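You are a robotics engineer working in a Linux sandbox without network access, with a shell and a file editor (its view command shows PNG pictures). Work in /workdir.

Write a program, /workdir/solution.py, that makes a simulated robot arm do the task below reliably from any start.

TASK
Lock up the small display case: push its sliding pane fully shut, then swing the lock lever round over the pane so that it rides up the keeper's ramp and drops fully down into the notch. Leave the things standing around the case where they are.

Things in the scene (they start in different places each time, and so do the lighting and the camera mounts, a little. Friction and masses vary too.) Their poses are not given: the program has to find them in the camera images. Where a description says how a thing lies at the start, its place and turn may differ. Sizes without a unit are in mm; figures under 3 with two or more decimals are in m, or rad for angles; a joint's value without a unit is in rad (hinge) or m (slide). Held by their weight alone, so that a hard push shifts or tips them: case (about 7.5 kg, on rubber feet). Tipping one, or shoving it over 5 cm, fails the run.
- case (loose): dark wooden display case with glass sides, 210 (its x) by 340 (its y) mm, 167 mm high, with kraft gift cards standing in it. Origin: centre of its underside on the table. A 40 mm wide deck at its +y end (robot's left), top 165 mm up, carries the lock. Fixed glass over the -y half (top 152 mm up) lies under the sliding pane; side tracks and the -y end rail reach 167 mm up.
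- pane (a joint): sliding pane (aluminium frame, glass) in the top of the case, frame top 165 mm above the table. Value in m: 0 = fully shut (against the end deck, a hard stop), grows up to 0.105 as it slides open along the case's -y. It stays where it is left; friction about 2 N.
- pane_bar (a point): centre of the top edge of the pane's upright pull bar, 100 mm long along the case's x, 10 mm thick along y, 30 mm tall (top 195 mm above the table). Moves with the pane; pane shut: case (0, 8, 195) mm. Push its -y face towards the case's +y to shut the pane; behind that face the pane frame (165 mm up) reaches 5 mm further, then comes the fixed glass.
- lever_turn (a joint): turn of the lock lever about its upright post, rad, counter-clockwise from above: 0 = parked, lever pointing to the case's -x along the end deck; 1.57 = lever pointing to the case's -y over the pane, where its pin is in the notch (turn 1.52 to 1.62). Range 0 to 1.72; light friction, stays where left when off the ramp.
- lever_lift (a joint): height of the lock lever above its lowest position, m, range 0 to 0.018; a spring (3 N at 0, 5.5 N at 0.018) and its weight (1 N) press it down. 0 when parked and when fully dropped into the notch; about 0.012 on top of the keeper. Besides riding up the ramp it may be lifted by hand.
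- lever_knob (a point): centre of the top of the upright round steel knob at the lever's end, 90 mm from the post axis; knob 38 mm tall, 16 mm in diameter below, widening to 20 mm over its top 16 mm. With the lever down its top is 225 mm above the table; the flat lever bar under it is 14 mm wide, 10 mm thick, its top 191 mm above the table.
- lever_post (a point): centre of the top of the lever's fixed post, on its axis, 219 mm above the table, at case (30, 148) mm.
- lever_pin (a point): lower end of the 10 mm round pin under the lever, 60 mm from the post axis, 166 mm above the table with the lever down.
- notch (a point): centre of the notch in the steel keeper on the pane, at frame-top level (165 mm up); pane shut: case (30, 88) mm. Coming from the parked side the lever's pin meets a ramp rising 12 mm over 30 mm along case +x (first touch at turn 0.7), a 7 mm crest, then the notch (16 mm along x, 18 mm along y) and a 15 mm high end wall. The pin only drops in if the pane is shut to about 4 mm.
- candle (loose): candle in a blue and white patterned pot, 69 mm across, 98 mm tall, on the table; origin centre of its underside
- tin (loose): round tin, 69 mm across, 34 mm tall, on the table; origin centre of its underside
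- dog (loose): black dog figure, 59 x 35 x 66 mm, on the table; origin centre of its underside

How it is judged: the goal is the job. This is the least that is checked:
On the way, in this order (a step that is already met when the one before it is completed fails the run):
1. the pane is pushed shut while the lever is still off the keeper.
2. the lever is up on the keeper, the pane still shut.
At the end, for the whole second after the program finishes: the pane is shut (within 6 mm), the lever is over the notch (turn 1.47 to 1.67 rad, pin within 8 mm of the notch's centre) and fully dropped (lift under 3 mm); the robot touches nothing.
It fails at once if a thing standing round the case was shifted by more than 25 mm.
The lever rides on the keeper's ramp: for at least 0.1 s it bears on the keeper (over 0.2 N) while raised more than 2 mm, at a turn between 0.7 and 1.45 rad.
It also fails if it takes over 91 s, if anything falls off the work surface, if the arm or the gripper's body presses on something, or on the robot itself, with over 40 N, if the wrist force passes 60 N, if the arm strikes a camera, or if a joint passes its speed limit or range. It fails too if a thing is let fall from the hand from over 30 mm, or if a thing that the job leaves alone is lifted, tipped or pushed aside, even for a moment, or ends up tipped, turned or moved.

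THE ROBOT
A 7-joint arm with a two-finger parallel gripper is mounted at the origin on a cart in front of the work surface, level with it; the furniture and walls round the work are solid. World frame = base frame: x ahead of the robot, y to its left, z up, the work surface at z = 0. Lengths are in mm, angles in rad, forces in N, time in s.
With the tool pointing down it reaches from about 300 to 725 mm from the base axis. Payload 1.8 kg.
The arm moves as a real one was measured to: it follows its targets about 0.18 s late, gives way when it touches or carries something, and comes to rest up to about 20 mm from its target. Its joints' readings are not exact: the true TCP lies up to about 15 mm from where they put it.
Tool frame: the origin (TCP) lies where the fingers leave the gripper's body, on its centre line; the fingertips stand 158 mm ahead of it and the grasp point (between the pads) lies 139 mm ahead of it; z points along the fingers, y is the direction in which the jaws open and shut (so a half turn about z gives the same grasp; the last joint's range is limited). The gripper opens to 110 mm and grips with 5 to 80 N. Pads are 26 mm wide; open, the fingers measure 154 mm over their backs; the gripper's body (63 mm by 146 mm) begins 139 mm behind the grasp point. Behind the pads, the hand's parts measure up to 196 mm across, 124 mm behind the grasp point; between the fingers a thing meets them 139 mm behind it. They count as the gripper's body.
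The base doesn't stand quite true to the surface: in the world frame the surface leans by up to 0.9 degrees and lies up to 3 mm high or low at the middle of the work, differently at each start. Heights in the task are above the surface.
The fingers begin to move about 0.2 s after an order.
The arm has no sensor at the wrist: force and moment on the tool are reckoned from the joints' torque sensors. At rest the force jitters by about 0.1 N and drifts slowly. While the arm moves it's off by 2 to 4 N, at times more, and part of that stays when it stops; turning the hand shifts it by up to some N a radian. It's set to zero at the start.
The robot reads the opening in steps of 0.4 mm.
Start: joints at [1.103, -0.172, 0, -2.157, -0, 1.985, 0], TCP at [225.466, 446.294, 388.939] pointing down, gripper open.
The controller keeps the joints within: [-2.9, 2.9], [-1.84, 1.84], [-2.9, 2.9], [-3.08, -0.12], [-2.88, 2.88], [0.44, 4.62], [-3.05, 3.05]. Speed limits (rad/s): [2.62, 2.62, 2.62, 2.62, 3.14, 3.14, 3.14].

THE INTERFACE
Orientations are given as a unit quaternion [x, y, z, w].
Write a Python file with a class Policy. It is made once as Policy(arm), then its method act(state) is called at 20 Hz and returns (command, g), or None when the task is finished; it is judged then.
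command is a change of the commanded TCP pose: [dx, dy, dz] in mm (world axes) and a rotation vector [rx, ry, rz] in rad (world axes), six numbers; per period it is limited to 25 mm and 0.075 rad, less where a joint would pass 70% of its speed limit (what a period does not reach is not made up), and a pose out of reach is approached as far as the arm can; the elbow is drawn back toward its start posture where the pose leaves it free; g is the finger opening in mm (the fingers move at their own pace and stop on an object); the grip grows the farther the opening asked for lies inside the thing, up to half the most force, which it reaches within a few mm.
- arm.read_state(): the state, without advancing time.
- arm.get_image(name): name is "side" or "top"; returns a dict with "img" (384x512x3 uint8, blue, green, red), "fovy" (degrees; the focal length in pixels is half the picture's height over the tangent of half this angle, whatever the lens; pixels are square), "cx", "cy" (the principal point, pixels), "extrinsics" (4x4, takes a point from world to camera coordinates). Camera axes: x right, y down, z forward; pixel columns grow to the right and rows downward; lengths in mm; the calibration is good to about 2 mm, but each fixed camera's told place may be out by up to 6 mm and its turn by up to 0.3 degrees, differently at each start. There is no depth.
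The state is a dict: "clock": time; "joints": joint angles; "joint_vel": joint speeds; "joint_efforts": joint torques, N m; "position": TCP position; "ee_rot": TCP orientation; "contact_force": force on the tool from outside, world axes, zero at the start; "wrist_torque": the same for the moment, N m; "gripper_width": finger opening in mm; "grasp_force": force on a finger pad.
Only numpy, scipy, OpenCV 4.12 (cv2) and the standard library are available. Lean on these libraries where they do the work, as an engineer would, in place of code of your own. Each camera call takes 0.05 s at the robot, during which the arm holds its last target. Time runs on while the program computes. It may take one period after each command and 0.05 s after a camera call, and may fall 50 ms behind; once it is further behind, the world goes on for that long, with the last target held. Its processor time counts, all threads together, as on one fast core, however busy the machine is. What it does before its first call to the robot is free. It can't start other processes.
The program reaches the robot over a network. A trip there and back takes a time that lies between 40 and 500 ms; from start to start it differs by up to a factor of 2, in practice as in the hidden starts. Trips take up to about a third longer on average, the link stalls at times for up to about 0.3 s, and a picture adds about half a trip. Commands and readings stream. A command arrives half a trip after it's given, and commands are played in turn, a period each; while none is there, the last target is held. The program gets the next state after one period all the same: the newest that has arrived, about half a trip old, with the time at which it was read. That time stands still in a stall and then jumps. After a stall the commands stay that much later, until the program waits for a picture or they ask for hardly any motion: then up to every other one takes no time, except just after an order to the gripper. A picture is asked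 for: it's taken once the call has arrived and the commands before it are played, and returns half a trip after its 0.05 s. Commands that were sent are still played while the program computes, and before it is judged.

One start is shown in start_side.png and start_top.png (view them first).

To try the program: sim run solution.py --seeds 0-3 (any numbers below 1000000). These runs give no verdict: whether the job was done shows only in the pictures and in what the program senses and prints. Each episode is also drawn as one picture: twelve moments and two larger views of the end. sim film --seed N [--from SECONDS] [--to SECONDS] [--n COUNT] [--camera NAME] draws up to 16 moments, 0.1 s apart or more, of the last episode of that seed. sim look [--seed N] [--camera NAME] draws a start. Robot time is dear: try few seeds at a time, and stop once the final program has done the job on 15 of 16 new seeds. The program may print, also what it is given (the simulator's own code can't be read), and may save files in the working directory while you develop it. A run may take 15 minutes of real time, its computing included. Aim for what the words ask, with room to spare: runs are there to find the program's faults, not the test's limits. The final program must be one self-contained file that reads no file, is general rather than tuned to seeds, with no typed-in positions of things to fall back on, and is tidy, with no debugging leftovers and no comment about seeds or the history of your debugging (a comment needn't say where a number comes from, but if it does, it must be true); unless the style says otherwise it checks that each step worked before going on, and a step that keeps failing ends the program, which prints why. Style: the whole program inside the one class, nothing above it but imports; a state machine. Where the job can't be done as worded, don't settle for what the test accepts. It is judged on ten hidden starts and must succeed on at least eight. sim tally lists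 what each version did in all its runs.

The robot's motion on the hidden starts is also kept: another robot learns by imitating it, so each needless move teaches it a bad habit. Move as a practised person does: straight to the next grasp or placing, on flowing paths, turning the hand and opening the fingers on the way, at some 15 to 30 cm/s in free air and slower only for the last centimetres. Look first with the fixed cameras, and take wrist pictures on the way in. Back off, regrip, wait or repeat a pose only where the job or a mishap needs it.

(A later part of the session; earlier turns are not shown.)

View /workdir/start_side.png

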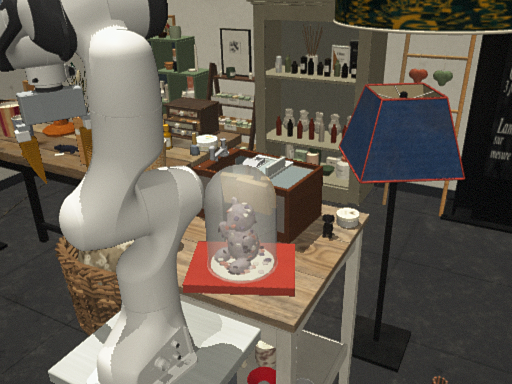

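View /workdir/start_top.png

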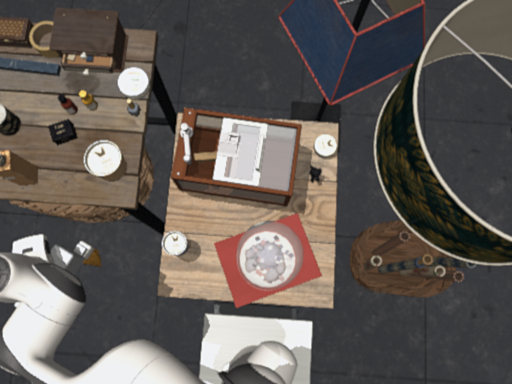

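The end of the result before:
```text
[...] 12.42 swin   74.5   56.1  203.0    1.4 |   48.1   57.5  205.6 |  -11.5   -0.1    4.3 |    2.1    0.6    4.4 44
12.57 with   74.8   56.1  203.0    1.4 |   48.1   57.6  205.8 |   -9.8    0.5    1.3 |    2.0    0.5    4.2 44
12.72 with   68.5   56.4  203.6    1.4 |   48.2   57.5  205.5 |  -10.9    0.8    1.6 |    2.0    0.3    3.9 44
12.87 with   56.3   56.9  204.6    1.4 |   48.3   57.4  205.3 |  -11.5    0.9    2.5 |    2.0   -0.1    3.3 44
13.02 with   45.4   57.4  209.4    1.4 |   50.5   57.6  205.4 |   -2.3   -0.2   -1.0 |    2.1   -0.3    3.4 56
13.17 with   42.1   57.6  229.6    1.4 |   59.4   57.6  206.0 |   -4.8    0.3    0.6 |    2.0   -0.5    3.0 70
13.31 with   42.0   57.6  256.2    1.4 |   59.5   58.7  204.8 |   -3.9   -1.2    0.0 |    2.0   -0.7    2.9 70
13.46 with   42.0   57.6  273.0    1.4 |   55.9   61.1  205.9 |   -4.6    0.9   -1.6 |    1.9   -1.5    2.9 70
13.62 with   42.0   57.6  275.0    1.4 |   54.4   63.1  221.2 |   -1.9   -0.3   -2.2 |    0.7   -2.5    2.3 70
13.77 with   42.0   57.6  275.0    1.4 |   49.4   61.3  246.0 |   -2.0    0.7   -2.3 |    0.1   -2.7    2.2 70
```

View /workdir/pics/film_11_1.png

```bash
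cd /workdir; cat > ends.py <<'E'
from off import *
import sys
o=[]
for f in sys.argv[1:]:
    L,V,S=pickle.load(open(f,'rb'));r=[]
    for c,v,st in V[-2:]:
        p=Policy(A({c:v,'st':st}));p.__dict__.update(S);v=p._look(c);sh=p.side_shift if c=='side' else 0
        u0,v0=(p._project(v,p._to_world([0,70,195]))+sh).astype(int)-[45,35];k=10
        a=cv2.resize(v['img'][v0:v0+70,u0:u0+90],None,fx=k,fy=k,interpolation=cv2.INTER_CUBIC)
        for q in np.round((p._project(v,p._to_world([[30,58,225],[30,148,219],[-50,8,195],[50,8,195],[30,90,191],[30,110,191],[30,130,191]]))+sh-[u0,v0]+.5)*k).astype(int).tolist():cv2.circle(a,q,3,(0,0,255),-1)
        r.append(a)
    o.append(np.hstack(r))
cv2.imwrite('pics/t.png',np.vstack(o))
E
python3 ends.py data/r_*
```

View /workdir/pics/t.png

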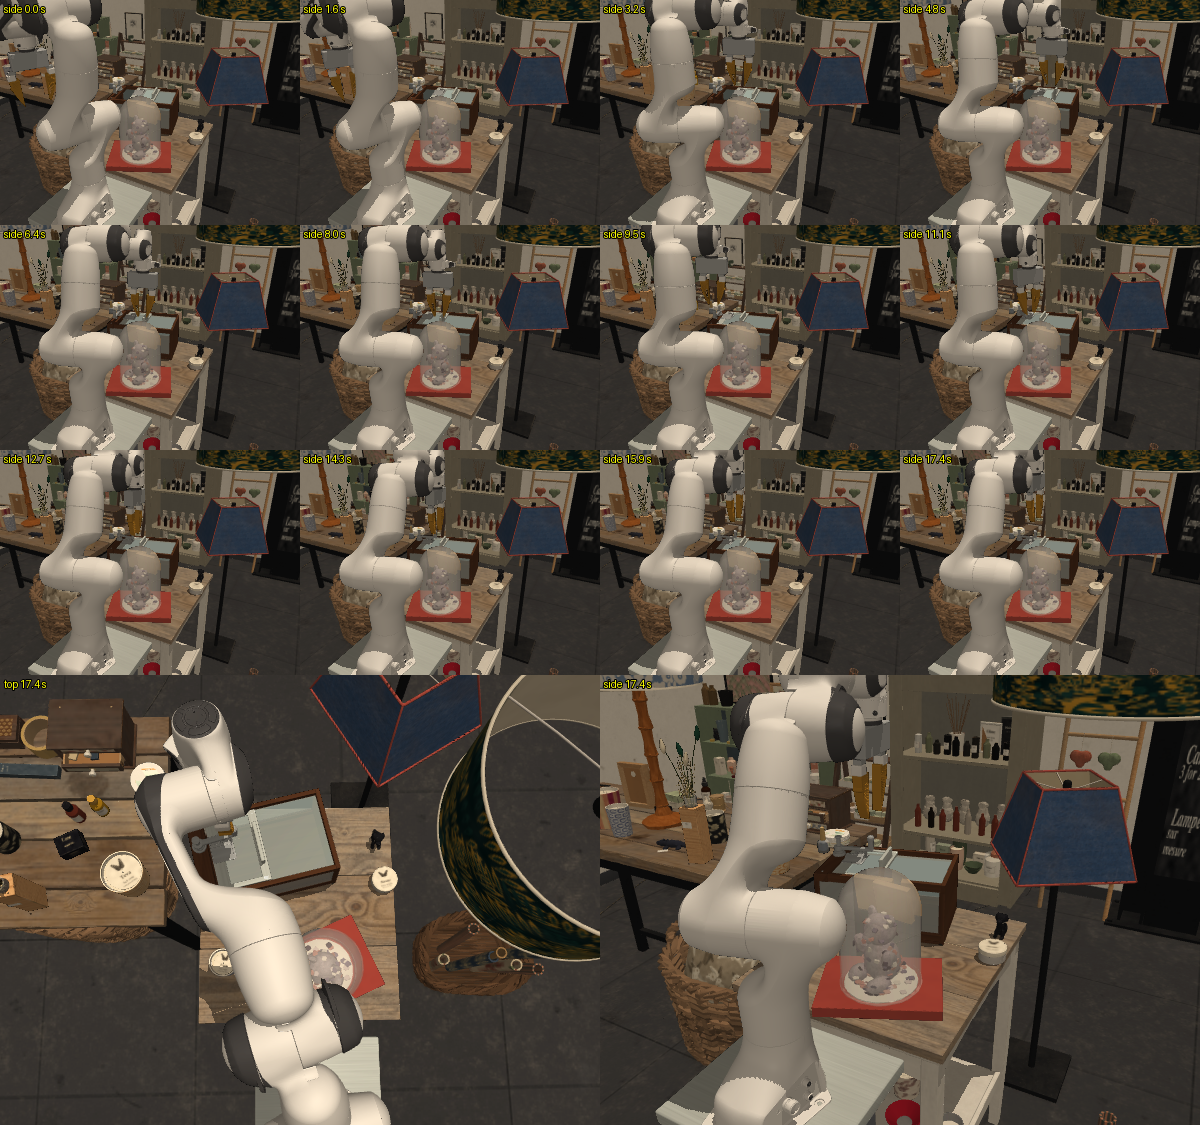

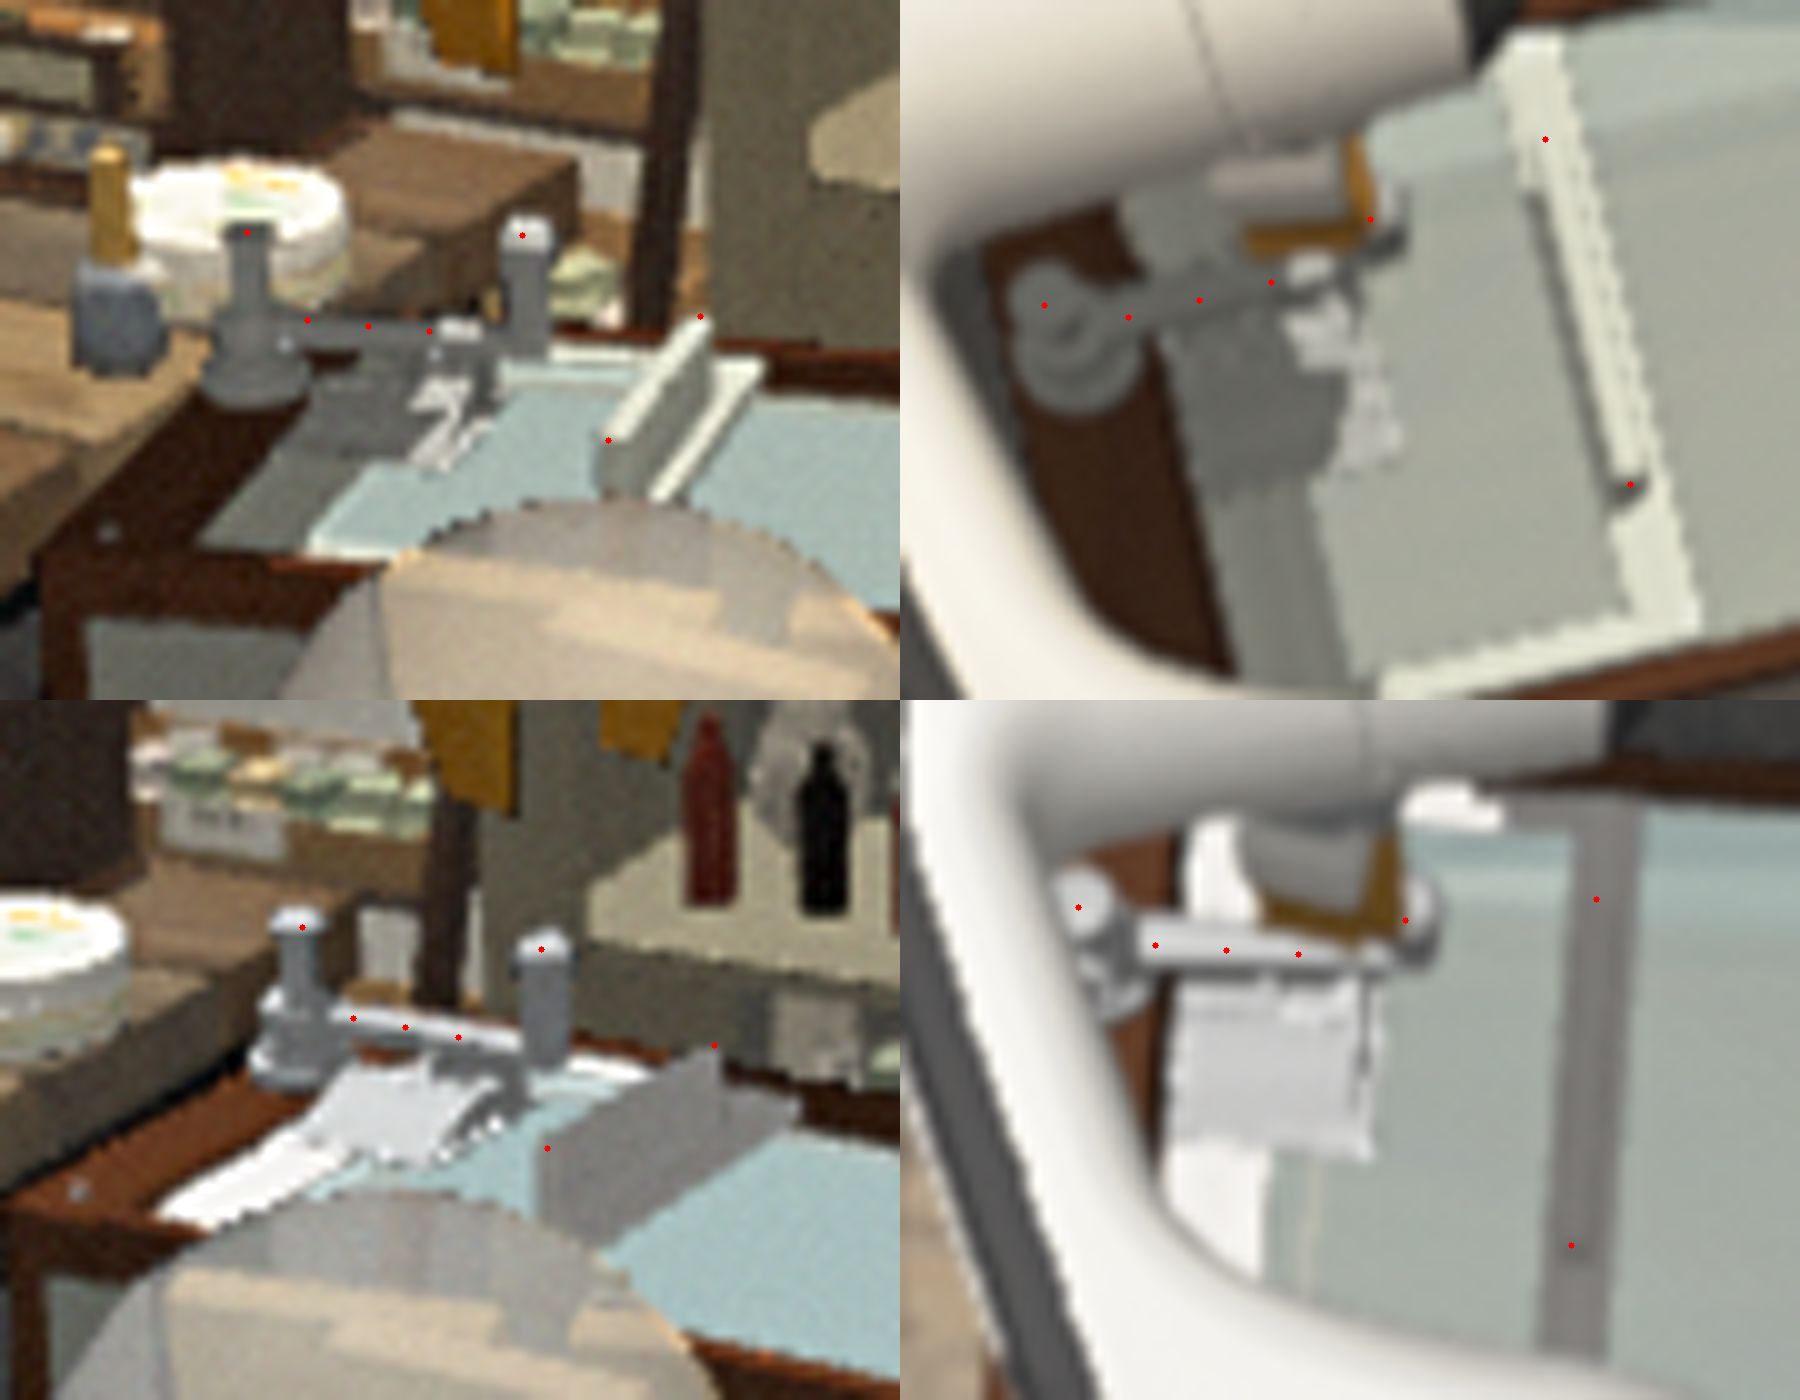

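```bash
cd /workdir; cat > ed.py <<'E'
import re
s=open('solution.py').read()
def rep(a,b):
    global s
    assert s.count(a)==1,a
    s=s.replace(a,b)
def between(a,b,new):
    global s
    i=s.index(a);j=s.index(b,i);s=s[:i]+new+s[j:]
rep('''    FEEL_SPEED = 25.0
    STOP_FORCE = 5.0
    GUARD_FORCE = 28.0
''','''    FEEL_SPEED = 45.0
    STALL_SPEED = 10.0
    TURN_RATE = 1.2
    OVERTRAVEL = 42.0       # how far the target may pass a stop; the arm yields about 3 mm per N
    STOP_FORCE = 4.0
    GUARD_FORCE = 30.0
    GUARD_FORCE_UP = 14.0
''')
rep("SWING_Z = 200.0","SWING_Z = 193.0")
rep("    WALL_TURN = 1.62\n","    RAMP_TURN = 0.7\n    NOTCH_TURN = 1.52\n    WALL_TURN = 1.62\n    RAMP_HEIGHT = 12.0\n")
between("        self.trim = np.zeros(3) ","    def act",'''        self.sag = 0.0                  # how far the arm rests below its target
        self.inward_lead = 0.0          # extra travel towards the base, against joint friction
        self.trim = np.zeros(3)         # commanded pose less the target
        self.path = deque()             # targets to come, in the frame of the arm's readings
        self.target = None
        self.commanded = None
        self.pushes = deque(maxlen=20)  # recent (time, travel, force) near a stop

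''')
between("    def _reach(self)","    def _retry",'''    def _reach(self):
        if self.path:
            return self._reach
        if not self._sight_fingers(self._look("side")):
            return self._retry("the fingers were not found above the case", lambda: self._reach)
        self.sag = self.commanded[2] - self.tips[2]
        return self._start_push()

    def _start_push(self):
        x, y = self._bar_spot()
        shut_y = self.BAR_FACE_Y + self.JAW_GAP / 2
        self._plan([((x, y, 212, 0), self.WORK_SPEED),
                    ((x, y, self.PUSH_Z, 0), self.WORK_SPEED),
                    ((x, shut_y - 5, self.PUSH_Z, 0), self.WORK_SPEED),
                    ((x, shut_y + self.OVERTRAVEL, self.PUSH_Z, 0), self.FEEL_SPEED)], settle=1.0)
        return self._push_pane

    def _push_pane(self):
        short_by = self.BAR_FACE_Y + self.width / 2 - self._here()[1]
        if self._feels_stop((0, 1, 0), abs(short_by) < 14):
            self._correct_by_touch(short_by)
            x, y, z = self._here()
            return self._start_swing([((x, y - 3, z + 4, 0), self.HOP_SPEED),
                                      ((x, y - 3, 215, 0), self.HOP_SPEED)])
        if self._overloaded() or not self.path:
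            print("The pane's stop was not felt.")
            return self._start_withdraw()
        return self._push_pane

    def _start_swing(self, lead_in=()):
        knob = self._on_lever(self.turn, self.LEVER_LENGTH, self.CLEAR_Z)
        midway = (self._here()[:2] + knob[:2]) / 2
        arc = np.arange(self.turn, self.NOTCH_TURN, 0.05)
        at_wall = self._pushing_pose(self.WALL_TURN)
        self._plan([*lead_in,
                    ((*midway, self.CLEAR_Z, self.turn / 2), self.HOP_SPEED),
                    ((*knob, self.turn), self.HOP_SPEED),
                    ((*knob[:2], self.SWING_Z, self.turn), self.WORK_SPEED),
                    *((self._pushing_pose(turn), self.WORK_SPEED) for turn in arc),
                    (at_wall, self.FEEL_SPEED),
                    (at_wall + (self.OVERTRAVEL, 0, 0, 0), self.FEEL_SPEED)], settle=1.0)
        return self._swing_lever

    def _swing_lever(self):
        short_by = self._pushing_pose(self.WALL_TURN)[0] - self._here()[0]
        pressing = self._pose_of(self.target)[0] > self._pushing_pose(self.WALL_TURN)[0]
        if self._feels_stop((1, 0, 0), pressing and short_by < 14):
            return self._start_withdraw()
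        if self._overloaded() or not self.path:
            print("The notch's end wall was not felt.")
            return self._start_withdraw()
        return self._swing_lever

    def _start_withdraw(self):
        x, y, z = self._here()
        yaw = self._pose_of(self.target)[3]
        self._plan([((x, y, z, yaw), self.HOP_SPEED),
                    ((x, y, z + 6, yaw), self.FEEL_SPEED),
                    ((x, y, self.CLEAR_Z + 15, yaw), self.HOP_SPEED)], settle=0.2)
        return self._withdraw

    def _withdraw(self):
        if np.linalg.norm(self.target[:2] - self.tips[:2]) < 10:    # the push has been taken off
            self.gap = self.RELEASE_GAP
        return self._withdraw if self.path else self._inspect()

    def _inspect(self):
        view = self._look("side")
        self.pane = self._measure_pane(view)
        self.turn, lift = self._measure_lever(view)
        if self.pane > 5:
            return self._retry("the pane is not shut", self._start_reach)
        if self.turn < self.NOTCH_TURN or lift > self.RAMP_HEIGHT / 2:
            return self._retry("the lever is not down in the notch", self._start_swing)
        print("The case is locked.")
        return None

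''')
rep("np.array([0, self.BAR_FACE_Y + 5 - self.pane, self.SIGHT_Z, 0])","np.array([*self._bar_spot(), self.SIGHT_Z, 0])")
rep("    def _on_lever(",'''    def _bar_spot(self):
        """Where to straddle the pull bar: its middle, unless the lever's knob is in the way."""
        return (0 if self.turn < 1.1 else -32), self.BAR_FACE_Y + 5 - self.pane

    def _on_lever(''')
between('        """Pose that puts the rear','        knob = self._on_lever(turn, self.LEVER','''        """Pose that puts the rear pad against the knob.

        The hand rises a little more than the ramp, or the pad's friction would hold the lever
        down. It stops turning short of the notch, as turning upsets the force reading.
        """
        yaw = min(turn, 1.4)
        lift = np.interp(turn, (self.RAMP_TURN, 1.4, self.WALL_TURN), (0, 15, 17))
''')
rep("/ 1.2)","/ self.TURN_RATE)")
between("    def _follow_path","        move = self.target +",'''    def _follow_path(self):
        """The next command, trimmed for sag, for the hand's lean and for joint friction."""
        last_radius = np.linalg.norm(self.target[:2])
        if self.path:
            self.target = self.path.popleft()
        radius = np.linalg.norm(self.target[:2])
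        self.inward_lead = np.clip(self.inward_lead + 0.5 * (last_radius - radius), 0, 5)
        level = -self.inward_lead * self.target[:2] / radius - self.FINGER_LENGTH * self.hand[:2, 2]
        self.trim += 0.3 * (np.append(level, self.sag) - self.trim)
''')
between("    def _update_trim","    # ---- Touch","")
between("    def _zero_force","    def _feels_stop",'''    def _overloaded(self):
        return np.linalg.norm(self.force) > self.GUARD_FORCE or self.force[2] > self.GUARD_FORCE_UP

''')
rep("self.FEEL_SPEED / 2 and","self.STALL_SPEED and")
rep('''        view["wood"] =''','''        view["steel"] = 3 * (blue - red)            # higher on the lever than on what is behind it
        view["wood"] =''')
between("    def _contrast","    @staticmethod\n    def _climb",'''    def _contrast(self, view, edges, shifts=np.zeros(2), channel="pale"):
        """How much higher a channel is left of world edges (up to 1), for each shift in pixels."""
        ends = self._project(view, edges)
        spans = ends[:, 1] - ends[:, 0]
        left = spans[:, ::-1] * (1, -1) / np.linalg.norm(spans, axis=1, keepdims=True)
        pixels = np.linspace(ends[:, 0], ends[:, 1], 24) + shifts[..., None, None, :]
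        rise = (self._sample(view[channel], pixels + 0.8 * left)
                - self._sample(view[channel], pixels - 0.8 * left))
        return np.tanh(rise / 200).mean(axis=(-2, -1))

''')
rep("best, self.score =","best, contrast =");rep("if self.score <","if contrast <")
rep("        self.score = (contrast, match, finger_shift)\n","")
rep("[-9:10, -9:10]","[-11:12, -11:12]")
s+='''
    def _measure_pane(self, view):
        """How far the pane is open, from its front edge in the side picture."""
        def fit(pane):
            edge = [[(x, self.DECK_Y - pane, 165) for x in (-20, -88)]]
            return self._contrast(view, self._to_world(edge), self.side_shift)

        return max(range(106), key=fit)

    def _measure_lever(self, view):
        """The (turn, lift) the lever can rest at whose outline best fits the side picture."""
        ahead = self._turned(self.sight_line * (1, 1, 0), -self.case[2])
        ahead *= self.KNOB_RADIUS / np.linalg.norm(ahead)
        left = self._turned(ahead, np.pi / 2)

        def fit(rest):
            turn, lift = rest
            top, waist = (self._on_lever(turn, self.LEVER_LENGTH, z + lift) for z in (225, 205))
            far_side = self._turned((0, -7, 0), turn)
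            bar = [self._on_lever(turn, radius, 191 + lift) + far_side for radius in (50, 20)]
            outline = [(top + left, waist + left), (waist - left, top - left),
                       (top + ahead - left / 2, top + ahead + left / 2)]
            knob = self._contrast(view, self._to_world(outline), self.side_shift, "steel")
            return knob + self._contrast(view, self._to_world([bar]), self.side_shift, "steel") / 3

        rests = [(turn, np.interp(turn, (self.RAMP_TURN, 1.3), (0, self.RAMP_HEIGHT)))
                 for turn in np.arange(0, self.WALL_TURN, 0.04)]
        return max(rests + [(1.55, 0.0), (1.6, 0.0)], key=fit)
'''
open('solution.py','w').write(s)
E
python3 ed.py
cat > chk.py <<'E'
from off import *
import sys,solution,builtins
def mx(*a,**k):
    if 'key' in k and isinstance(a[0],list) and len(a[0])>30:
        s=[(k['key'](r),r) for r in a[0]];print('[notch %.2f other %.2f@%.2f]'%(max(s[-2:])[0],max(s[:-2])[0],max(s[:-2])[1][0]),end=' ')
    return builtins.max(*a,**k)
solution.max=mx
for f in sys.argv[1:]:
    L,V,S=pickle.load(open(f,'rb'));p=Policy(None)
    def look(i):c,v,st=V[i];p.arm=A({c:v,'st':st});return p._look(c)
    p._find_case(look(0));v=look(1);p._sight_fingers(v)
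    print(f[5:-4],'top %.0f %.2f'%(p.pane,p.turn),end=' ');print('side',p._measure_pane(v),np.array(p._measure_lever(v)),end=' END ')
    v=look(2);t=time.time();print(p._measure_pane(v),np.array(p._measure_lever(v)),'%.3f'%(time.time()-t))
E
python3 chk.py data/r_*; rm data/r_*
cat solution.py wrap.txt > dbg.py; sim run dbg.py --seeds 2-4; python3 chk.py data/r_*;  for f in $(ls data/r_* | sed -n '1p;3p'); do python3 lg.py $f 3; done
```

```text
r_617_134 top 69 0.09 [notch -0.08 other 0.19@0.44] side 0 [0.44 0.  ] END [notch 0.40 other 0.29@1.60] 3 [1.6 0. ] 0.017
r_644_70 top 76 0.09 [notch -0.06 other 0.31@0.08] side 28 [0.08 0.  ] END [notch 0.32 other 0.19@1.08] 0 [1.6 0. ] 0.017
seed 2: ran (14.57 s)
  peaks (forces smoothed over 0.04 s; joint_speed as a share of its limit): {'wrist_N': 12.31, 'joint_speed': 0.34}
  printed:
    0.35 _survey -> _reach here [-400.24  337.41  226.29] off [0. 0. 0.] pane 85.5 turn 0.14
    3.86 _reach -> _push_pane here [ -3.45 -69.89 225.27] off [-4.56  8.35  0.25] pane 85.5 turn 0.14
    6.76 _push_pane -> _swing_lever here [  0.71  24.99 183.05] off [-2.32  9.71 -0.68] pane 85.5 turn 0.14
    11.46 _swing_lever -> _withdraw here [ 48.59  58.44 211.96] off [-2.32  9.71 -0.68] pane 85.5 turn 0.14
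    The case is locked.
    13.12 _withdraw -> None here [ 58.5   61.49 267.46] off [-2.32  9.71 -0.68] pane 0.0 turn 1.60
    r_617_99 [617.11  98.68  -0.02]
seed 3: ran (25.31 s)
  peaks (forces smoothed over 0.04 s; joint_speed as a share of its limit): {'wrist_N': 12.72, 'joint_speed': 0.37}
  printed:
    0.44 _survey -> _reach here [-354.01  376.26  226.29] off [0. 0. 0.] pane 83.5 turn 0.24
    4.1 _reach -> _push_pane here [ -2.5  -70.02 223.06] off [-4.26  5.71 -2.25] pane 83.5 turn 0.24
    7.06 _push_pane -> _swing_lever here [ -3.86  25.3  183.85] off [-6.8   4.08 -1.23] pane 83.5 turn 0.24
    11.66 _swing_lever -> _withdraw here [ 48.75  57.92 211.76] off [-6.8   4.08 -1.23] pane 83.5 turn 0.24
    Trying again: the pane is not shut.
    13.51 _withdraw -> _reach here [ 60.25  59.57 266.98] off [-6.8   4.08 -1.23] pane 6.0 turn 1.55
    16.2 _reach -> _push_pane here [-28.23   4.36 231.95] off [-4.73  6.92 -1.89] pane 6.0 turn 1.55
    18.1 _push_pane -> _swing_lever here [-41.25  25.41 183.82] off [-9.28  3.76 -0.06] pane 6.0 turn 1.55
    21.95 _swing_lever -> _withdraw here [ 45.37  54.13 207.48] off [-9.28  3.76 -0.06] pane 6.0 turn 1.55
    The case is locked.
    23.82 _withdraw -> None here [ 56.48  53.93 264.51] off [-9.28  3.76 -0.06] pane 5.0 turn 1.55
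    r_608_99 [608.31  99.1    0.08]
seed 4: ran (15.28 s)
  peaks (forces smoothed over 0.04 s; joint_speed as a share of its limit): {'wrist_N': 12.78, 'joint_speed': 0.34}
  printed:
    0.42 _survey -> _reach here [-412.34  323.95  226.26] off [0. 0. 0.] pane 101.4 turn 0.07
    4.05 _reach -> _push_pane here [ -7.16 -82.93 221.56] off [-7.54 10.56 -3.87] pane 101.4 turn 0.07
    7.16 _push_pane -> _swing_lever here [ -4.25  25.26 183.39] off [-9.91  9.16 -2.85] pane 101.4 turn 0.07
    12.06 _swing_lever -> _withdraw here [ 53.03  56.51 211.61] off [-9.91  9.16 -2.85] pane 101.4 turn 0.07
    The case is locked.
    13.81 _withdraw -> None here [ 63.62  58.34 267.47] off [-9.91  9.16 -2.85] pane 2.0 turn 1.60
    r_635_119 [635.02 118.59  -0.01]
seed 2 drawn, picture: /workdir/pics/film_14_2.png
seed 3 drawn, picture: /workdir/pics/film_14_3.png
seed 4 drawn, picture: /workdir/pics/film_14_4.png
3 run
r_608_99 top 84 0.24 [notch -0.32 other 0.32@0.68] side 54 [0.68 0.  ] END [notch 0.30 other 0.17@0.56] 6 [1.55 0.  ] 0.017
r_617_99 top 86 0.14 [notch -0.12 other 0.28@0.64] side 56 [0.64 0.  ] END [notch 0.50 other 0.13@0.68] 0 [1.6 0. ] 0.016
r_635_119 top 101 0.07 [notch -0.07 other 0.29@0.68] side 100 [0.68 0.  ] END [notch 0.41 other 0.16@0.68] 2 [1.6 0. ] 0.016
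 0.00 surv -354.0  376.2  226.3    1.0 | -354.0  376.3  226.3 |   -0.2    0.1    0.1 |    0.2    0.4    0.0 110
 4.25 push   -3.0  -70.8  224.3    0.0 |   -2.6  -70.5  223.0 |   -0.6   -1.2   -1.8 |   -1.7    1.7    3.6 44
 4.40 push   -0.9  -74.1  214.1    0.0 |   -2.6  -70.5  223.0 |   -0.8   -1.3   -1.8 |   -1.6    1.8    4.3 44
 4.55 push   -0.0  -75.5  201.7    0.0 |   -2.6  -70.4  223.0 |   -1.0   -1.3   -1.6 |   -1.6    1.9    4.6 44
 4.70 push   -0.0  -75.4  189.1    0.0 |   -2.6  -69.9  223.5 |   -1.4   -1.1   -1.8 |   -1.5    1.8    4.6 44
 4.85 push    0.0  -70.7  181.0    0.0 |   -2.2  -69.6  223.8 |   -1.6   -0.3   -1.2 |   -1.6    1.6    4.7 44
 5.00 push    0.0  -58.9  180.0    0.0 |   -2.9  -71.6  220.5 |   -1.6   -1.5   -2.3 |   -1.4    1.3    4.7 44
 5.15 push    0.0  -46.2  180.0    0.0 |   -4.4  -74.1  211.6 |    0.2   -2.6   -1.8 |   -0.1    1.2    4.7 44
 5.30 push   -0.0  -33.4  180.0    0.0 |   -3.4  -74.6  199.0 |    0.4   -1.7   -1.6 |    1.1    1.2    4.7 44
 5.45 push   -0.0  -20.7  180.0    0.0 |   -3.2  -71.5  187.4 |    1.4   -3.8   -1.9 |    2.0    1.2    4.7 44
 5.61 push    0.0   -7.9  180.0    0.0 |   -3.3  -61.3  183.3 |    1.1   -3.5   -2.7 |    2.8    1.0    4.7 44
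 5.75 push    0.0    4.8  180.0    0.0 |   -2.7  -49.6  182.9 |    0.8   -5.2    0.5 |    3.1    0.6    4.7 44
 5.90 push    0.0   16.9  180.0    0.0 |   -2.4  -39.3  182.6 |   -0.2   -5.0   -1.0 |    3.2    0.3    4.7 44
 6.06 push   -0.0   25.4  180.0    0.0 |   -2.2  -27.2  182.6 |   -0.5   -3.4    0.7 |    3.1    0.1    4.7 44
 6.20 push   -0.0   32.2  180.0    0.0 |   -2.0  -15.4  182.8 |    0.6   -5.2   -0.4 |    3.0   -0.1    4.7 44
 6.35 push    0.0   39.0  180.0    0.0 |   -1.8   -3.4  182.9 |    0.6   -4.5   -1.9 |    2.8   -0.3    4.7 44
 6.50 push    0.0   45.7  180.0    0.0 |   -1.7    8.2  183.0 |    1.2   -4.2   -1.6 |    2.5   -0.4    4.7 44
 6.65 push    0.0   52.5  180.0    0.0 |   -1.6   18.0  183.0 |    1.6   -3.2   -0.3 |    2.2   -0.4    4.7 44
 6.80 push    0.0   59.2  180.0    0.0 |   -1.4   24.9  183.0 |    0.6   -4.4   -2.0 |    1.9   -0.5    4.7 44
 6.96 push    0.0   65.1  180.0    0.0 |   -1.2   26.5  182.9 |   -0.8   -7.0   -2.0 |    1.8    0.1    4.7 44
 7.11 swin   -2.7   63.7  181.2    0.0 |   -3.8   25.4  183.8 |   -0.8  -10.0   -1.6 |    1.6    1.0    4.7 44
 7.25 swin   -3.1   50.4  183.3    0.0 |   -3.7   25.7  183.6 |    0.1  -11.8   -1.4 |    0.9    2.0    4.7 44
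 7.40 swin   -3.7   28.9  191.0    0.0 |   -3.6   26.0  183.5 |   -1.0  -13.5   -1.5 |   -0.6    3.2    4.7 44
 7.56 swin   -5.5   25.6  210.3    0.0 |   -3.4   26.2  183.3 |   -1.0  -15.4   -1.7 |   -2.0    4.4    4.7 44
 7.71 swin  -13.3   41.2  227.2    0.0 |   -3.4   26.1  183.3 |   -0.7  -14.8   -1.4 |   -3.3    5.2    4.7 44
 7.85 swin  -23.7   62.0  240.7    0.1 |   -3.3   25.0  183.3 |   -1.1   -7.7   -1.4 |   -3.7    5.4    4.7 44
 8.00 swin  -34.9   84.0  249.1    0.1 |   -2.6   24.3  184.5 |   -1.3   -3.0   -3.9 |   -3.8    4.8    4.7 44
 8.16 swin  -47.3  107.5  249.9    0.2 |   -0.7   25.0  197.5 |    0.9   -4.4   -5.0 |   -4.5    3.4    4.7 44
 8.31 swin  -56.0  123.9  245.9    0.2 |   -5.2   36.9  218.2 |    0.7   -4.5   -0.7 |   -5.1    2.2    4.7 44
 8.45 swin  -57.4  126.6  234.6    0.2 |  -14.9   58.9  235.8 |   -1.4   -2.7   -2.2 |   -5.7    1.1    4.7 44
 8.60 swin  -57.4  126.6  221.9    0.2 |  -25.9   84.9  249.0 |    0.7   -1.6   -2.2 |   -6.1    0.2    4.7 44
 8.75 swin  -57.4  126.6  209.1    0.2 |  -35.6  109.5  254.1 |   -0.8   -0.5   -1.4 |   -6.3   -0.5    4.7 44
 8.90 swin  -57.1  125.5  197.5    0.2 |  -48.0  127.7  250.8 |   -0.7   -0.4   -1.4 |   -5.8   -0.8    4.7 44
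 9.05 swin  -54.9  117.4  193.1    0.3 |  -57.7  132.1  241.7 |   -0.8   -0.8   -2.4 |   -4.0   -0.4    4.7 44
 9.20 swin  -50.1  105.8  193.0    0.4 |  -60.0  130.2  229.2 |   -1.2   -1.8   -1.3 |   -2.5    0.1    4.7 44
 9.35 swin  -43.5   95.0  193.0    0.5 |  -61.7  128.5  216.4 |   -1.2   -1.4   -2.5 |   -0.9    0.6    4.7 44
 9.50 swin  -35.3   85.3  193.1    0.6 |  -63.2  126.6  205.4 |    0.2   -2.1   -0.7 |    1.1    1.1    4.7 44
 9.65 swin  -26.0   76.8  194.6    0.8 |  -62.6  121.2  199.0 |   -0.2   -1.1   -2.7 |    2.2    1.5    4.7 44
 9.80 swin  -15.8   69.9  197.5    0.9 |  -58.4  110.2  197.5 |   -0.1   -0.9   -1.3 |    2.5    1.7    4.7 44
 9.95 swin   -4.7   64.3  200.4    1.0 |  -53.2   97.4  197.3 |    0.8   -0.3    0.1 |    2.4    1.7    4.7 44
10.10 swin    7.0   60.4  203.3    1.2 |  -45.4   86.8  197.4 |   -0.1   -0.5   -2.4 |    2.0    1.6    4.7 44
10.25 swin   19.1   58.0  206.2    1.3 |  -34.8   78.7  197.4 |   -2.0   -2.8   -2.7 |    1.4    1.4    4.7 44
10.41 swin   31.0   56.7  208.3    1.4 |  -22.8   71.8  198.4 |   -4.6    2.7   -3.1 |    0.6    1.2    4.7 44
10.55 swin   39.6   56.2  209.3    1.4 |  -16.6   69.1  199.8 |   -4.0    1.6   -3.3 |    0.8    1.0    4.7 44
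10.71 swin   46.4   56.1  209.9    1.4 |   -7.9   65.4  201.9 |   -4.7   -0.4   -3.6 |    1.5    0.9    4.7 44
10.86 swin   53.1   56.1  210.0    1.4 |    1.4   62.0  204.1 |   -5.2    0.8   -1.3 |    2.2    0.8    4.7 44
11.00 swin   59.9   56.1  210.0    1.4 |    9.5   59.4  206.1 |   -6.8   -0.8   -2.1 |    3.2    0.7    4.7 44
11.15 swin   66.6   56.1  210.0    1.4 |   17.3   57.3  207.8 |   -7.1   -3.7   -1.1 |    4.2    0.6    4.7 44
11.31 swin   73.4   56.1  210.0    1.4 |   27.5   55.4  209.6 |   -3.7   -1.7   -3.2 |    4.5    0.5    4.7 44
11.45 swin   80.1   56.1  210.0    1.4 |   42.8   57.3  212.2 |   -2.1    0.0   -2.6 |    2.9    0.2    4.7 44
11.60 swin   86.1   56.1  210.0    1.4 |   48.7   58.0  211.7 |   -6.8   -1.1    0.0 |    2.1   -0.1    4.7 44
11.75 with   82.7   56.2  210.2    1.4 |   49.0   57.9  211.5 |   -8.9   -1.2   -1.2 |    3.0   -0.0    4.7 44
11.90 with   64.3   57.2  211.2    1.4 |   49.3   57.8  211.1 |  -10.6   -1.1   -1.3 |    2.4   -0.2    4.7 44
12.05 with   50.0   57.9  216.0    1.4 |   49.5   57.7  210.8 |  -12.5   -0.8   -0.5 |    3.6   -0.1    4.7 44
12.20 with   48.8   57.9  233.4    1.4 |   49.7   57.6  210.5 |  -13.3   -0.4   -0.2 |    5.2    0.1    4.7 44
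12.35 with   48.8   57.9  256.6    1.4 |   49.6   57.6  210.3 |  -13.3   -0.8    0.4 |    6.5    0.2    4.7 44
12.50 with   48.8   57.9  264.8    1.4 |   48.5   57.6  210.4 |   -7.7   -0.1   -1.6 |    6.9    0.3    4.7 44
12.65 with   48.8   57.9  265.0    1.4 |   48.9   58.0  212.7 |   -1.8   -1.0   -4.6 |    5.4    0.1    4.7 51
12.80 with   48.8   57.9  265.0    1.4 |   54.3   58.8  225.4 |   -2.9   -0.1   -1.9 |    2.0   -0.3    4.7 69
16.30 push  -29.9    4.4  227.7    0.0 |  -28.2    4.4  232.0 |    2.1   -3.2   -0.6 |   -1.5    1.9    3.0 44
16.45 push  -31.0    3.1  218.8    0.0 |  -28.2    4.4  231.9 |    2.0   -3.4   -0.5 |   -1.5    1.8    2.4 44
16.60 push  -31.9    2.1  206.3    0.0 |  -28.2    4.4  231.9 |    1.8   -3.2   -0.8 |   -1.5    1.8    2.2 44
16.76 push  -32.0    2.0  193.6    0.0 |  -28.1    4.4  231.8 |    1.2   -3.3   -0.7 |   -1.5    1.8    2.1 44
16.90 push  -32.0    4.1  182.9    0.0 |  -27.9    4.3  229.8 |    0.5   -2.2   -0.1 |   -1.6    1.8    2.1 44
17.05 push  -32.0   13.7  180.0    0.0 |  -28.1    3.5  222.8 |    0.6   -1.4   -0.9 |   -1.6    1.7    2.1 44
17.20 push  -32.0   23.3  180.0    0.0 |  -29.8    1.8  211.0 |    1.3   -0.8   -0.7 |   -1.4    1.7    2.1 44
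17.35 push  -32.0   30.3  180.0    0.0 |  -32.1    0.9  198.6 |   -0.5   -1.0   -0.3 |   -1.1    1.6    2.1 44
17.50 push  -32.0   37.0  180.0    0.0 |  -34.2    2.3  188.1 |    0.3   -3.0   -2.5 |   -0.7    1.6    2.1 44
17.65 push  -32.0   43.8  180.0    0.0 |  -35.4    9.3  182.6 |    0.5   -3.3   -2.3 |   -0.1    1.5    2.1 44
17.81 push  -32.0   50.5  180.0    0.0 |  -36.0   20.1  182.0 |    0.7   -2.3   -1.1 |    0.4    1.3    2.1 44
17.96 push  -32.0   57.3  180.0    0.0 |  -36.5   27.5  182.0 |    0.9   -4.6   -1.0 |    0.9    1.1    2.1 44
18.10 push  -36.8   58.8  181.9    0.0 |  -41.2   25.4  183.8 |    0.6   -6.7   -1.5 |    1.3    1.1    2.1 44
18.25 swin  -37.7   51.1  183.1    0.0 |  -41.2   25.7  183.8 |    1.4   -9.6   -0.8 |    1.0    1.1    2.1 44
18.41 swin  -40.2   31.0  189.4    0.0 |  -41.1   26.0  183.6 |    2.4  -12.3   -0.8 |   -0.8    1.6    2.1 44
18.55 swin  -40.4   23.1  207.2    0.0 |  -41.0   26.3  183.4 |    1.9  -14.2   -0.9 |   -1.9    2.6    2.1 44
18.70 swin  -34.9   25.9  221.2    0.1 |  -40.8   26.3  183.3 |    1.0  -13.2   -0.8 |   -1.0    3.9    2.1 44
18.85 swin  -26.9   30.4  229.5    0.3 |  -40.8   25.7  183.3 |    0.8   -8.8   -0.8 |    1.1    4.7    2.1 44
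19.00 swin  -18.9   34.9  237.6    0.5 |  -40.5   24.8  184.0 |    0.3   -3.8   -3.7 |    1.8    4.8    2.1 44
19.15 swin  -10.8   39.3  245.4    0.7 |  -37.2   24.5  192.6 |   -1.0   -3.0   -2.9 |    1.2    4.0    2.1 44
19.30 swin   -2.7   43.5  249.6    0.9 |  -32.9   25.9  210.8 |    0.5   -1.8   -1.5 |    0.1    3.3    2.1 44
19.45 swin    5.3   47.3  250.0    1.0 |  -27.2   29.9  227.1 |   -0.0   -1.3   -1.9 |   -1.2    2.7    2.1 44
19.60 swin   13.4   51.1  250.0    1.2 |  -21.1   35.5  238.1 |   -1.8   -2.5   -2.8 |   -2.1    2.3    2.1 44
19.75 swin   21.4   54.8  249.9    1.4 |  -13.7   40.6  244.8 |   -0.1   -1.8   -1.4 |   -2.3    2.0    2.1 44
19.90 swin   27.1   57.5  246.2    1.5 |   -6.0   44.5  248.8 |    1.2   -1.0   -0.6 |   -2.3    1.7    2.1 44
20.05 swin   28.1   58.0  235.1    1.6 |    1.2   48.3  249.9 |   -1.4   -1.4   -1.8 |   -2.2    1.3    2.1 44
20.20 swin   28.1   58.0  222.4    1.6 |    8.0   52.6  249.3 |   -2.0   -2.2   -0.9 |   -2.0    0.8    2.1 44
20.35 swin   28.1   58.0  209.6    1.6 |   14.9   57.3  248.8 |   -2.5    0.9   -1.8 |   -1.7    0.2    2.1 44
20.50 swin   28.5   58.0  198.2    1.5 |   21.7   61.1  246.5 |    0.2   -0.2   -2.1 |   -1.6   -0.4    2.1 44
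20.65 swin   31.6   57.6  196.4    1.5 |   22.3   61.8  238.1 |   -0.4   -0.3   -0.9 |   -0.7   -0.7    2.1 44
20.81 swin   36.5   57.1  200.8    1.5 |   21.5   61.8  227.0 |   -1.6   -0.5   -1.7 |    1.1   -0.6    2.1 44
20.95 swin   41.4   56.6  205.4    1.4 |   23.6   62.3  216.0 |   -0.1    0.0   -0.9 |    2.3   -0.6    2.1 44
21.10 swin   46.6   56.2  209.1    1.4 |   24.5   62.5  203.7 |   -1.9   -0.5   -2.1 |    2.8   -0.7    2.1 44
21.26 swin   53.0   56.1  210.0    1.4 |   25.3   60.4  196.8 |   -1.7   -0.6   -0.8 |    3.3   -0.6    2.1 44
21.40 swin   59.8   56.1  210.0    1.4 |   28.1   57.1  197.8 |   -0.3   -1.8   -2.1 |    3.3   -0.5    2.1 44
21.55 swin   66.5   56.1  210.0    1.4 |   36.9   55.5  203.7 |   -1.5   -1.2   -1.7 |    1.9   -0.5    2.1 44
21.70 swin   73.3   56.1  210.0    1.4 |   44.9   54.5  208.5 |   -2.3   -0.3   -2.1 |    0.2   -0.6    2.1 44
21.85 swin   80.0   56.1  210.0    1.4 |   45.2   54.3  207.6 |   -3.9    0.5    0.3 |    0.6   -0.5    2.1 44
22.00 with   81.2   56.0  209.9    1.4 |   45.4   54.1  207.3 |   -6.3    0.1   -1.0 |    2.2   -0.2    2.1 44
22.15 with   67.9   55.3  209.1    1.4 |   45.6   54.0  207.0 |   -8.3   -0.4   -0.9 |    1.7   -0.3    2.1 44
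22.31 with   49.2   54.3  209.8    1.4 |   45.8   53.9  206.8 |   -9.6    0.4   -0.1 |    2.2   -0.2    2.1 44
22.45 with   45.4   54.1  222.0    1.4 |   46.1   53.8  206.5 |  -12.7    0.7   -0.2 |    3.6   -0.0    2.1 44
22.60 with   45.4   54.1  246.6    1.4 |   46.0   53.7  206.0 |  -13.4   -0.5    1.9 |    5.5    0.2    2.1 44
22.75 with   45.4   54.1  263.2    1.4 |   45.0   53.8  205.8 |   -7.8   -0.6    1.8 |    6.4    0.4    2.1 44
22.90 with   45.4   54.1  265.0    1.4 |   44.5   53.9  206.6 |   -4.2    0.1   -2.2 |    5.7    0.4    2.1 44
23.05 with   45.4   54.1  265.0    1.4 |   49.0   54.0  214.2 |    0.7   -0.6   -2.3 |    2.8    0.2    2.1 68
 0.00 surv -412.3  323.9  226.3    1.1 | -412.3  324.0  226.3 |    0.1   -0.1    0.0 |    0.2    0.4    0.0 110
 4.21 push   -6.1  -84.9  223.4   -0.0 |   -7.1  -83.3  221.6 |    1.3    5.3    0.3 |   -2.0    1.2    3.5 44
 4.36 push   -2.0  -90.6  215.0   -0.0 |   -7.2  -83.4  221.6 |    1.3    5.0    0.2 |   -1.8    1.2    4.2 44
 4.51 push   -0.1  -93.3  203.5   -0.0 |   -7.2  -83.3  221.6 |    1.4    5.1    0.0 |   -1.8    1.2    4.4 44
 4.66 push    0.0  -93.3  190.9   -0.0 |   -7.1  -82.7  222.5 |    1.3    5.3    0.0 |   -1.7    1.1    4.5 44
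 4.81 push   -0.0  -89.7  181.7   -0.0 |   -6.3  -83.7  222.8 |    1.6    4.9    0.9 |   -1.7    0.7    4.6 44
 4.96 push   -0.0  -78.7  180.0   -0.0 |   -6.8  -88.6  217.9 |    1.2    5.0    1.2 |   -1.2    0.4    4.6 44
 5.10 push   -0.0  -66.0  180.0   -0.0 |   -7.9  -92.2  208.5 |    1.2    6.2   -0.1 |    0.3    0.3    4.6 44
 5.25 push   -0.0  -53.2  180.0   -0.0 |   -5.2  -92.4  197.1 |    1.2    4.3    1.1 |    1.6    0.4    4.6 44
 5.41 push   -0.0  -40.5  180.0   -0.0 |   -3.5  -87.7  186.5 |    1.6    5.5    0.2 |    2.3    0.4    4.6 44
 5.56 push   -0.0  -27.7  180.0   -0.0 |   -3.5  -76.7  183.0 |    1.3    5.4   -0.6 |    2.8    0.0    4.6 44
 5.70 push   -0.0  -15.0  180.0   -0.0 |   -3.6  -66.6  182.6 |    1.9    2.8    0.9 |    2.9   -0.2    4.6 44
 5.86 push   -0.0   -2.2  180.0   -0.0 |   -3.5  -56.6  182.7 |    3.3    1.6    0.2 |    2.8   -0.0    4.6 44
 6.01 push    0.0   10.5  180.0   -0.0 |   -3.4  -45.1  182.8 |    2.5    2.4   -1.7 |    2.5   -0.0    4.6 44
 6.16 push   -0.0   21.2  180.0   -0.0 |   -3.1  -33.0  182.7 |    2.1    1.4   -0.9 |    2.3   -0.2    4.6 44
 6.31 push   -0.0   28.5  180.0   -0.0 |   -2.9  -20.7  182.7 |    1.2    0.5    1.5 |    2.1   -0.3    4.6 44
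 6.46 push    0.0   35.2  180.0   -0.0 |   -2.7   -7.8  182.6 |    1.5    2.8   -0.1 |    1.8   -0.3    4.6 44
 6.61 push    0.0   42.0  180.0   -0.0 |   -2.5    4.9  182.6 |    1.4    1.8    1.2 |    1.6   -0.3    4.6 44
 6.75 push   -0.0   48.7  180.0   -0.0 |   -2.3   15.3  182.5 |    3.0    1.8    1.1 |    1.3   -0.4    4.6 44
 6.91 push    0.0   55.5  180.0   -0.0 |   -2.2   23.4  182.5 |    2.6    1.7    0.4 |    1.1   -0.5    4.6 44
 7.06 push    0.0   62.2  180.0   -0.0 |   -1.9   26.5  182.3 |    0.4   -0.9    1.8 |    0.8   -0.2    4.6 44
 7.21 swin   -2.4   61.6  181.2   -0.0 |   -4.2   25.3  183.3 |    1.1   -2.5    1.3 |    0.5    0.7    4.6 44
 7.36 swin   -3.0   48.3  183.3   -0.0 |   -4.2   25.6  183.2 |    1.9   -3.5    1.3 |   -0.5    1.5    4.6 44
 7.51 swin   -4.0   27.6  191.5   -0.0 |   -4.1   25.9  183.0 |    0.7   -5.2    0.4 |   -2.6    2.4    4.6 44
 7.66 swin   -6.0   26.1  211.4    0.0 |   -4.1   26.0  182.8 |    0.5   -6.5   -0.1 |   -3.7    3.6    4.6 44
 7.80 swin  -13.8   43.2  227.0    0.0 |   -4.1   25.8  182.8 |    0.8   -5.4   -0.6 |   -4.0    4.5    4.6 44
 7.96 swin  -23.7   65.0  239.4    0.0 |   -3.8   24.6  183.0 |    0.0    3.3   -1.6 |   -4.0    4.6    4.6 44
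 8.11 swin  -34.1   87.5  248.4    0.0 |   -2.0   24.1  187.5 |    1.3    4.8   -2.6 |   -4.2    3.6    4.6 44
 8.26 swin  -45.5  111.5  250.0    0.1 |   -2.5   27.3  204.5 |    2.2    4.7   -0.2 |   -5.0    2.4    4.6 44
 8.41 swin  -55.9  133.2  248.6    0.1 |   -9.2   44.2  224.7 |    2.4    4.8   -0.4 |   -5.6    1.0    4.6 44
 8.56 swin  -59.7  141.1  240.0    0.1 |  -20.1   69.2  239.9 |    1.9    3.3   -0.1 |   -6.0   -0.3    4.6 44
 8.71 swin  -59.7  141.3  227.3    0.1 |  -31.7   95.4  248.3 |    1.0    4.6    0.5 |   -6.2   -1.4    4.6 44
 8.86 swin  -59.7  141.3  214.6    0.1 |  -42.1  120.4  251.1 |    0.8    3.7    0.1 |   -6.1   -2.2    4.6 44
 9.01 swin  -59.7  141.1  202.0    0.1 |  -51.8  140.9  249.8 |    0.5    6.5    0.3 |   -5.8   -2.8    4.6 44
 9.16 swin  -59.3  136.4  194.0    0.1 |  -60.4  146.6  242.3 |    1.2    6.8    1.9 |   -4.5   -2.6    4.6 44
 9.31 swin  -57.5  124.8  193.0    0.1 |  -63.3  144.2  230.6 |    0.5    3.6    0.9 |   -3.0   -1.9    4.6 44
 9.45 swin  -53.4  112.8  193.0    0.3 |  -64.2  142.3  218.4 |    1.6    4.0    2.4 |   -2.3   -1.5    4.6 44
 9.61 swin  -47.7  101.4  193.0    0.4 |  -65.3  140.4  206.0 |    1.9    3.8    0.4 |   -1.8   -1.2    4.6 44
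 9.76 swin  -40.4   91.0  193.0    0.5 |  -65.3  135.8  198.3 |    1.8    4.9   -0.7 |   -0.6   -0.5    4.6 44
 9.91 swin  -31.8   81.8  193.5    0.7 |  -62.1  126.3  196.3 |   -0.5    6.5    0.2 |    1.4    0.3    4.6 44
10.06 swin  -22.1   73.9  195.7    0.8 |  -57.0  113.6  196.3 |   -0.2    5.8   -1.0 |    2.5    0.7    4.6 44
10.21 swin  -11.5   67.5  198.6    1.0 |  -52.0  100.5  196.4 |    1.2    5.4    0.1 |    2.9    0.8    4.6 44
10.36 swin   -0.1   62.6  201.6    1.1 |  -46.3   88.9  196.6 |    0.0    3.3   -0.5 |    2.8    0.7    4.6 44
10.51 swin   11.8   59.3  204.5    1.2 |  -37.8   80.0  197.4 |   -0.5    3.0   -0.1 |    2.3    0.5    4.6 44
10.66 swin   24.0   57.4  207.2    1.4 |  -25.7   73.4  198.3 |   -0.1    2.6   -1.2 |    1.4    0.1    4.6 44
10.80 swin   34.5   56.5  208.8    1.4 |  -17.6   69.3  199.4 |   -1.8    2.2   -0.5 |    0.9   -0.4    4.6 44
10.96 swin   41.7   56.2  209.5    1.4 |  -10.7   67.1  200.8 |   -1.7    2.3   -1.6 |    1.7   -0.8    4.6 44
11.11 swin   48.5   56.1  210.0    1.4 |   -1.8   63.4  202.7 |   -3.2    1.0   -1.7 |    2.7   -1.0    4.6 44
11.26 swin   55.2   56.1  210.0    1.4 |    7.9   59.6  204.9 |   -4.1    1.4   -1.3 |    3.5   -0.9    4.6 44
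11.41 swin   62.0   56.1  210.0    1.4 |   15.4   56.7  206.7 |   -4.8    0.2   -0.5 |    4.4   -0.6    4.6 44
11.56 swin   68.7   56.1  210.0    1.4 |   23.0   54.3  208.1 |   -3.8   -2.0   -0.4 |    5.2   -0.1    4.6 44
11.70 swin   75.5   56.1  210.0    1.4 |   34.4   53.7  209.9 |    0.8   -1.6   -0.2 |    4.8    0.2    4.6 44
11.86 swin   82.2   56.1  210.0    1.4 |   51.0   56.9  212.3 |    2.5   -0.6   -0.5 |    2.7   -0.4    4.6 44
12.01 swin   87.2   56.1  210.0    1.4 |   52.9   56.5  211.7 |   -2.9    0.9    0.4 |    2.6   -0.6    4.6 44
12.16 with   83.8   56.1  210.2    1.4 |   53.2   56.5  211.3 |   -4.5    1.4    0.6 |    4.0   -0.4    4.6 44
12.31 with   65.9   56.3  211.3    1.4 |   53.5   56.5  210.9 |   -5.8    1.1    0.8 |    3.7   -0.7    4.6 44
12.46 with   53.8   56.5  217.0    1.4 |   53.7   56.4  210.6 |   -7.7    1.8    0.8 |    4.9   -0.6    4.6 44
12.61 with   53.0   56.5  236.1    1.4 |   53.8   56.5  210.2 |   -9.6    1.8    2.6 |    6.5   -0.4    4.6 44
12.76 with   53.0   56.5  258.5    1.4 |   53.2   56.7  210.1 |   -6.7    0.2    3.1 |    7.6   -0.3    4.6 44
12.91 with   53.0   56.5  264.9    1.4 |   52.7   57.0  210.8 |   -3.8   -0.5   -0.4 |    7.0   -0.2    4.6 44
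13.06 with   53.0   56.5  265.0    1.4 |   56.3   58.1  216.7 |    1.0    1.1   -1.0 |    4.4   -0.3    4.6 63
13.21 with   53.0   56.5  265.0    1.4 |   63.6   58.3  267.5 |    2.7    0.6   -0.8 |    1.9   -0.6    4.6 70
```

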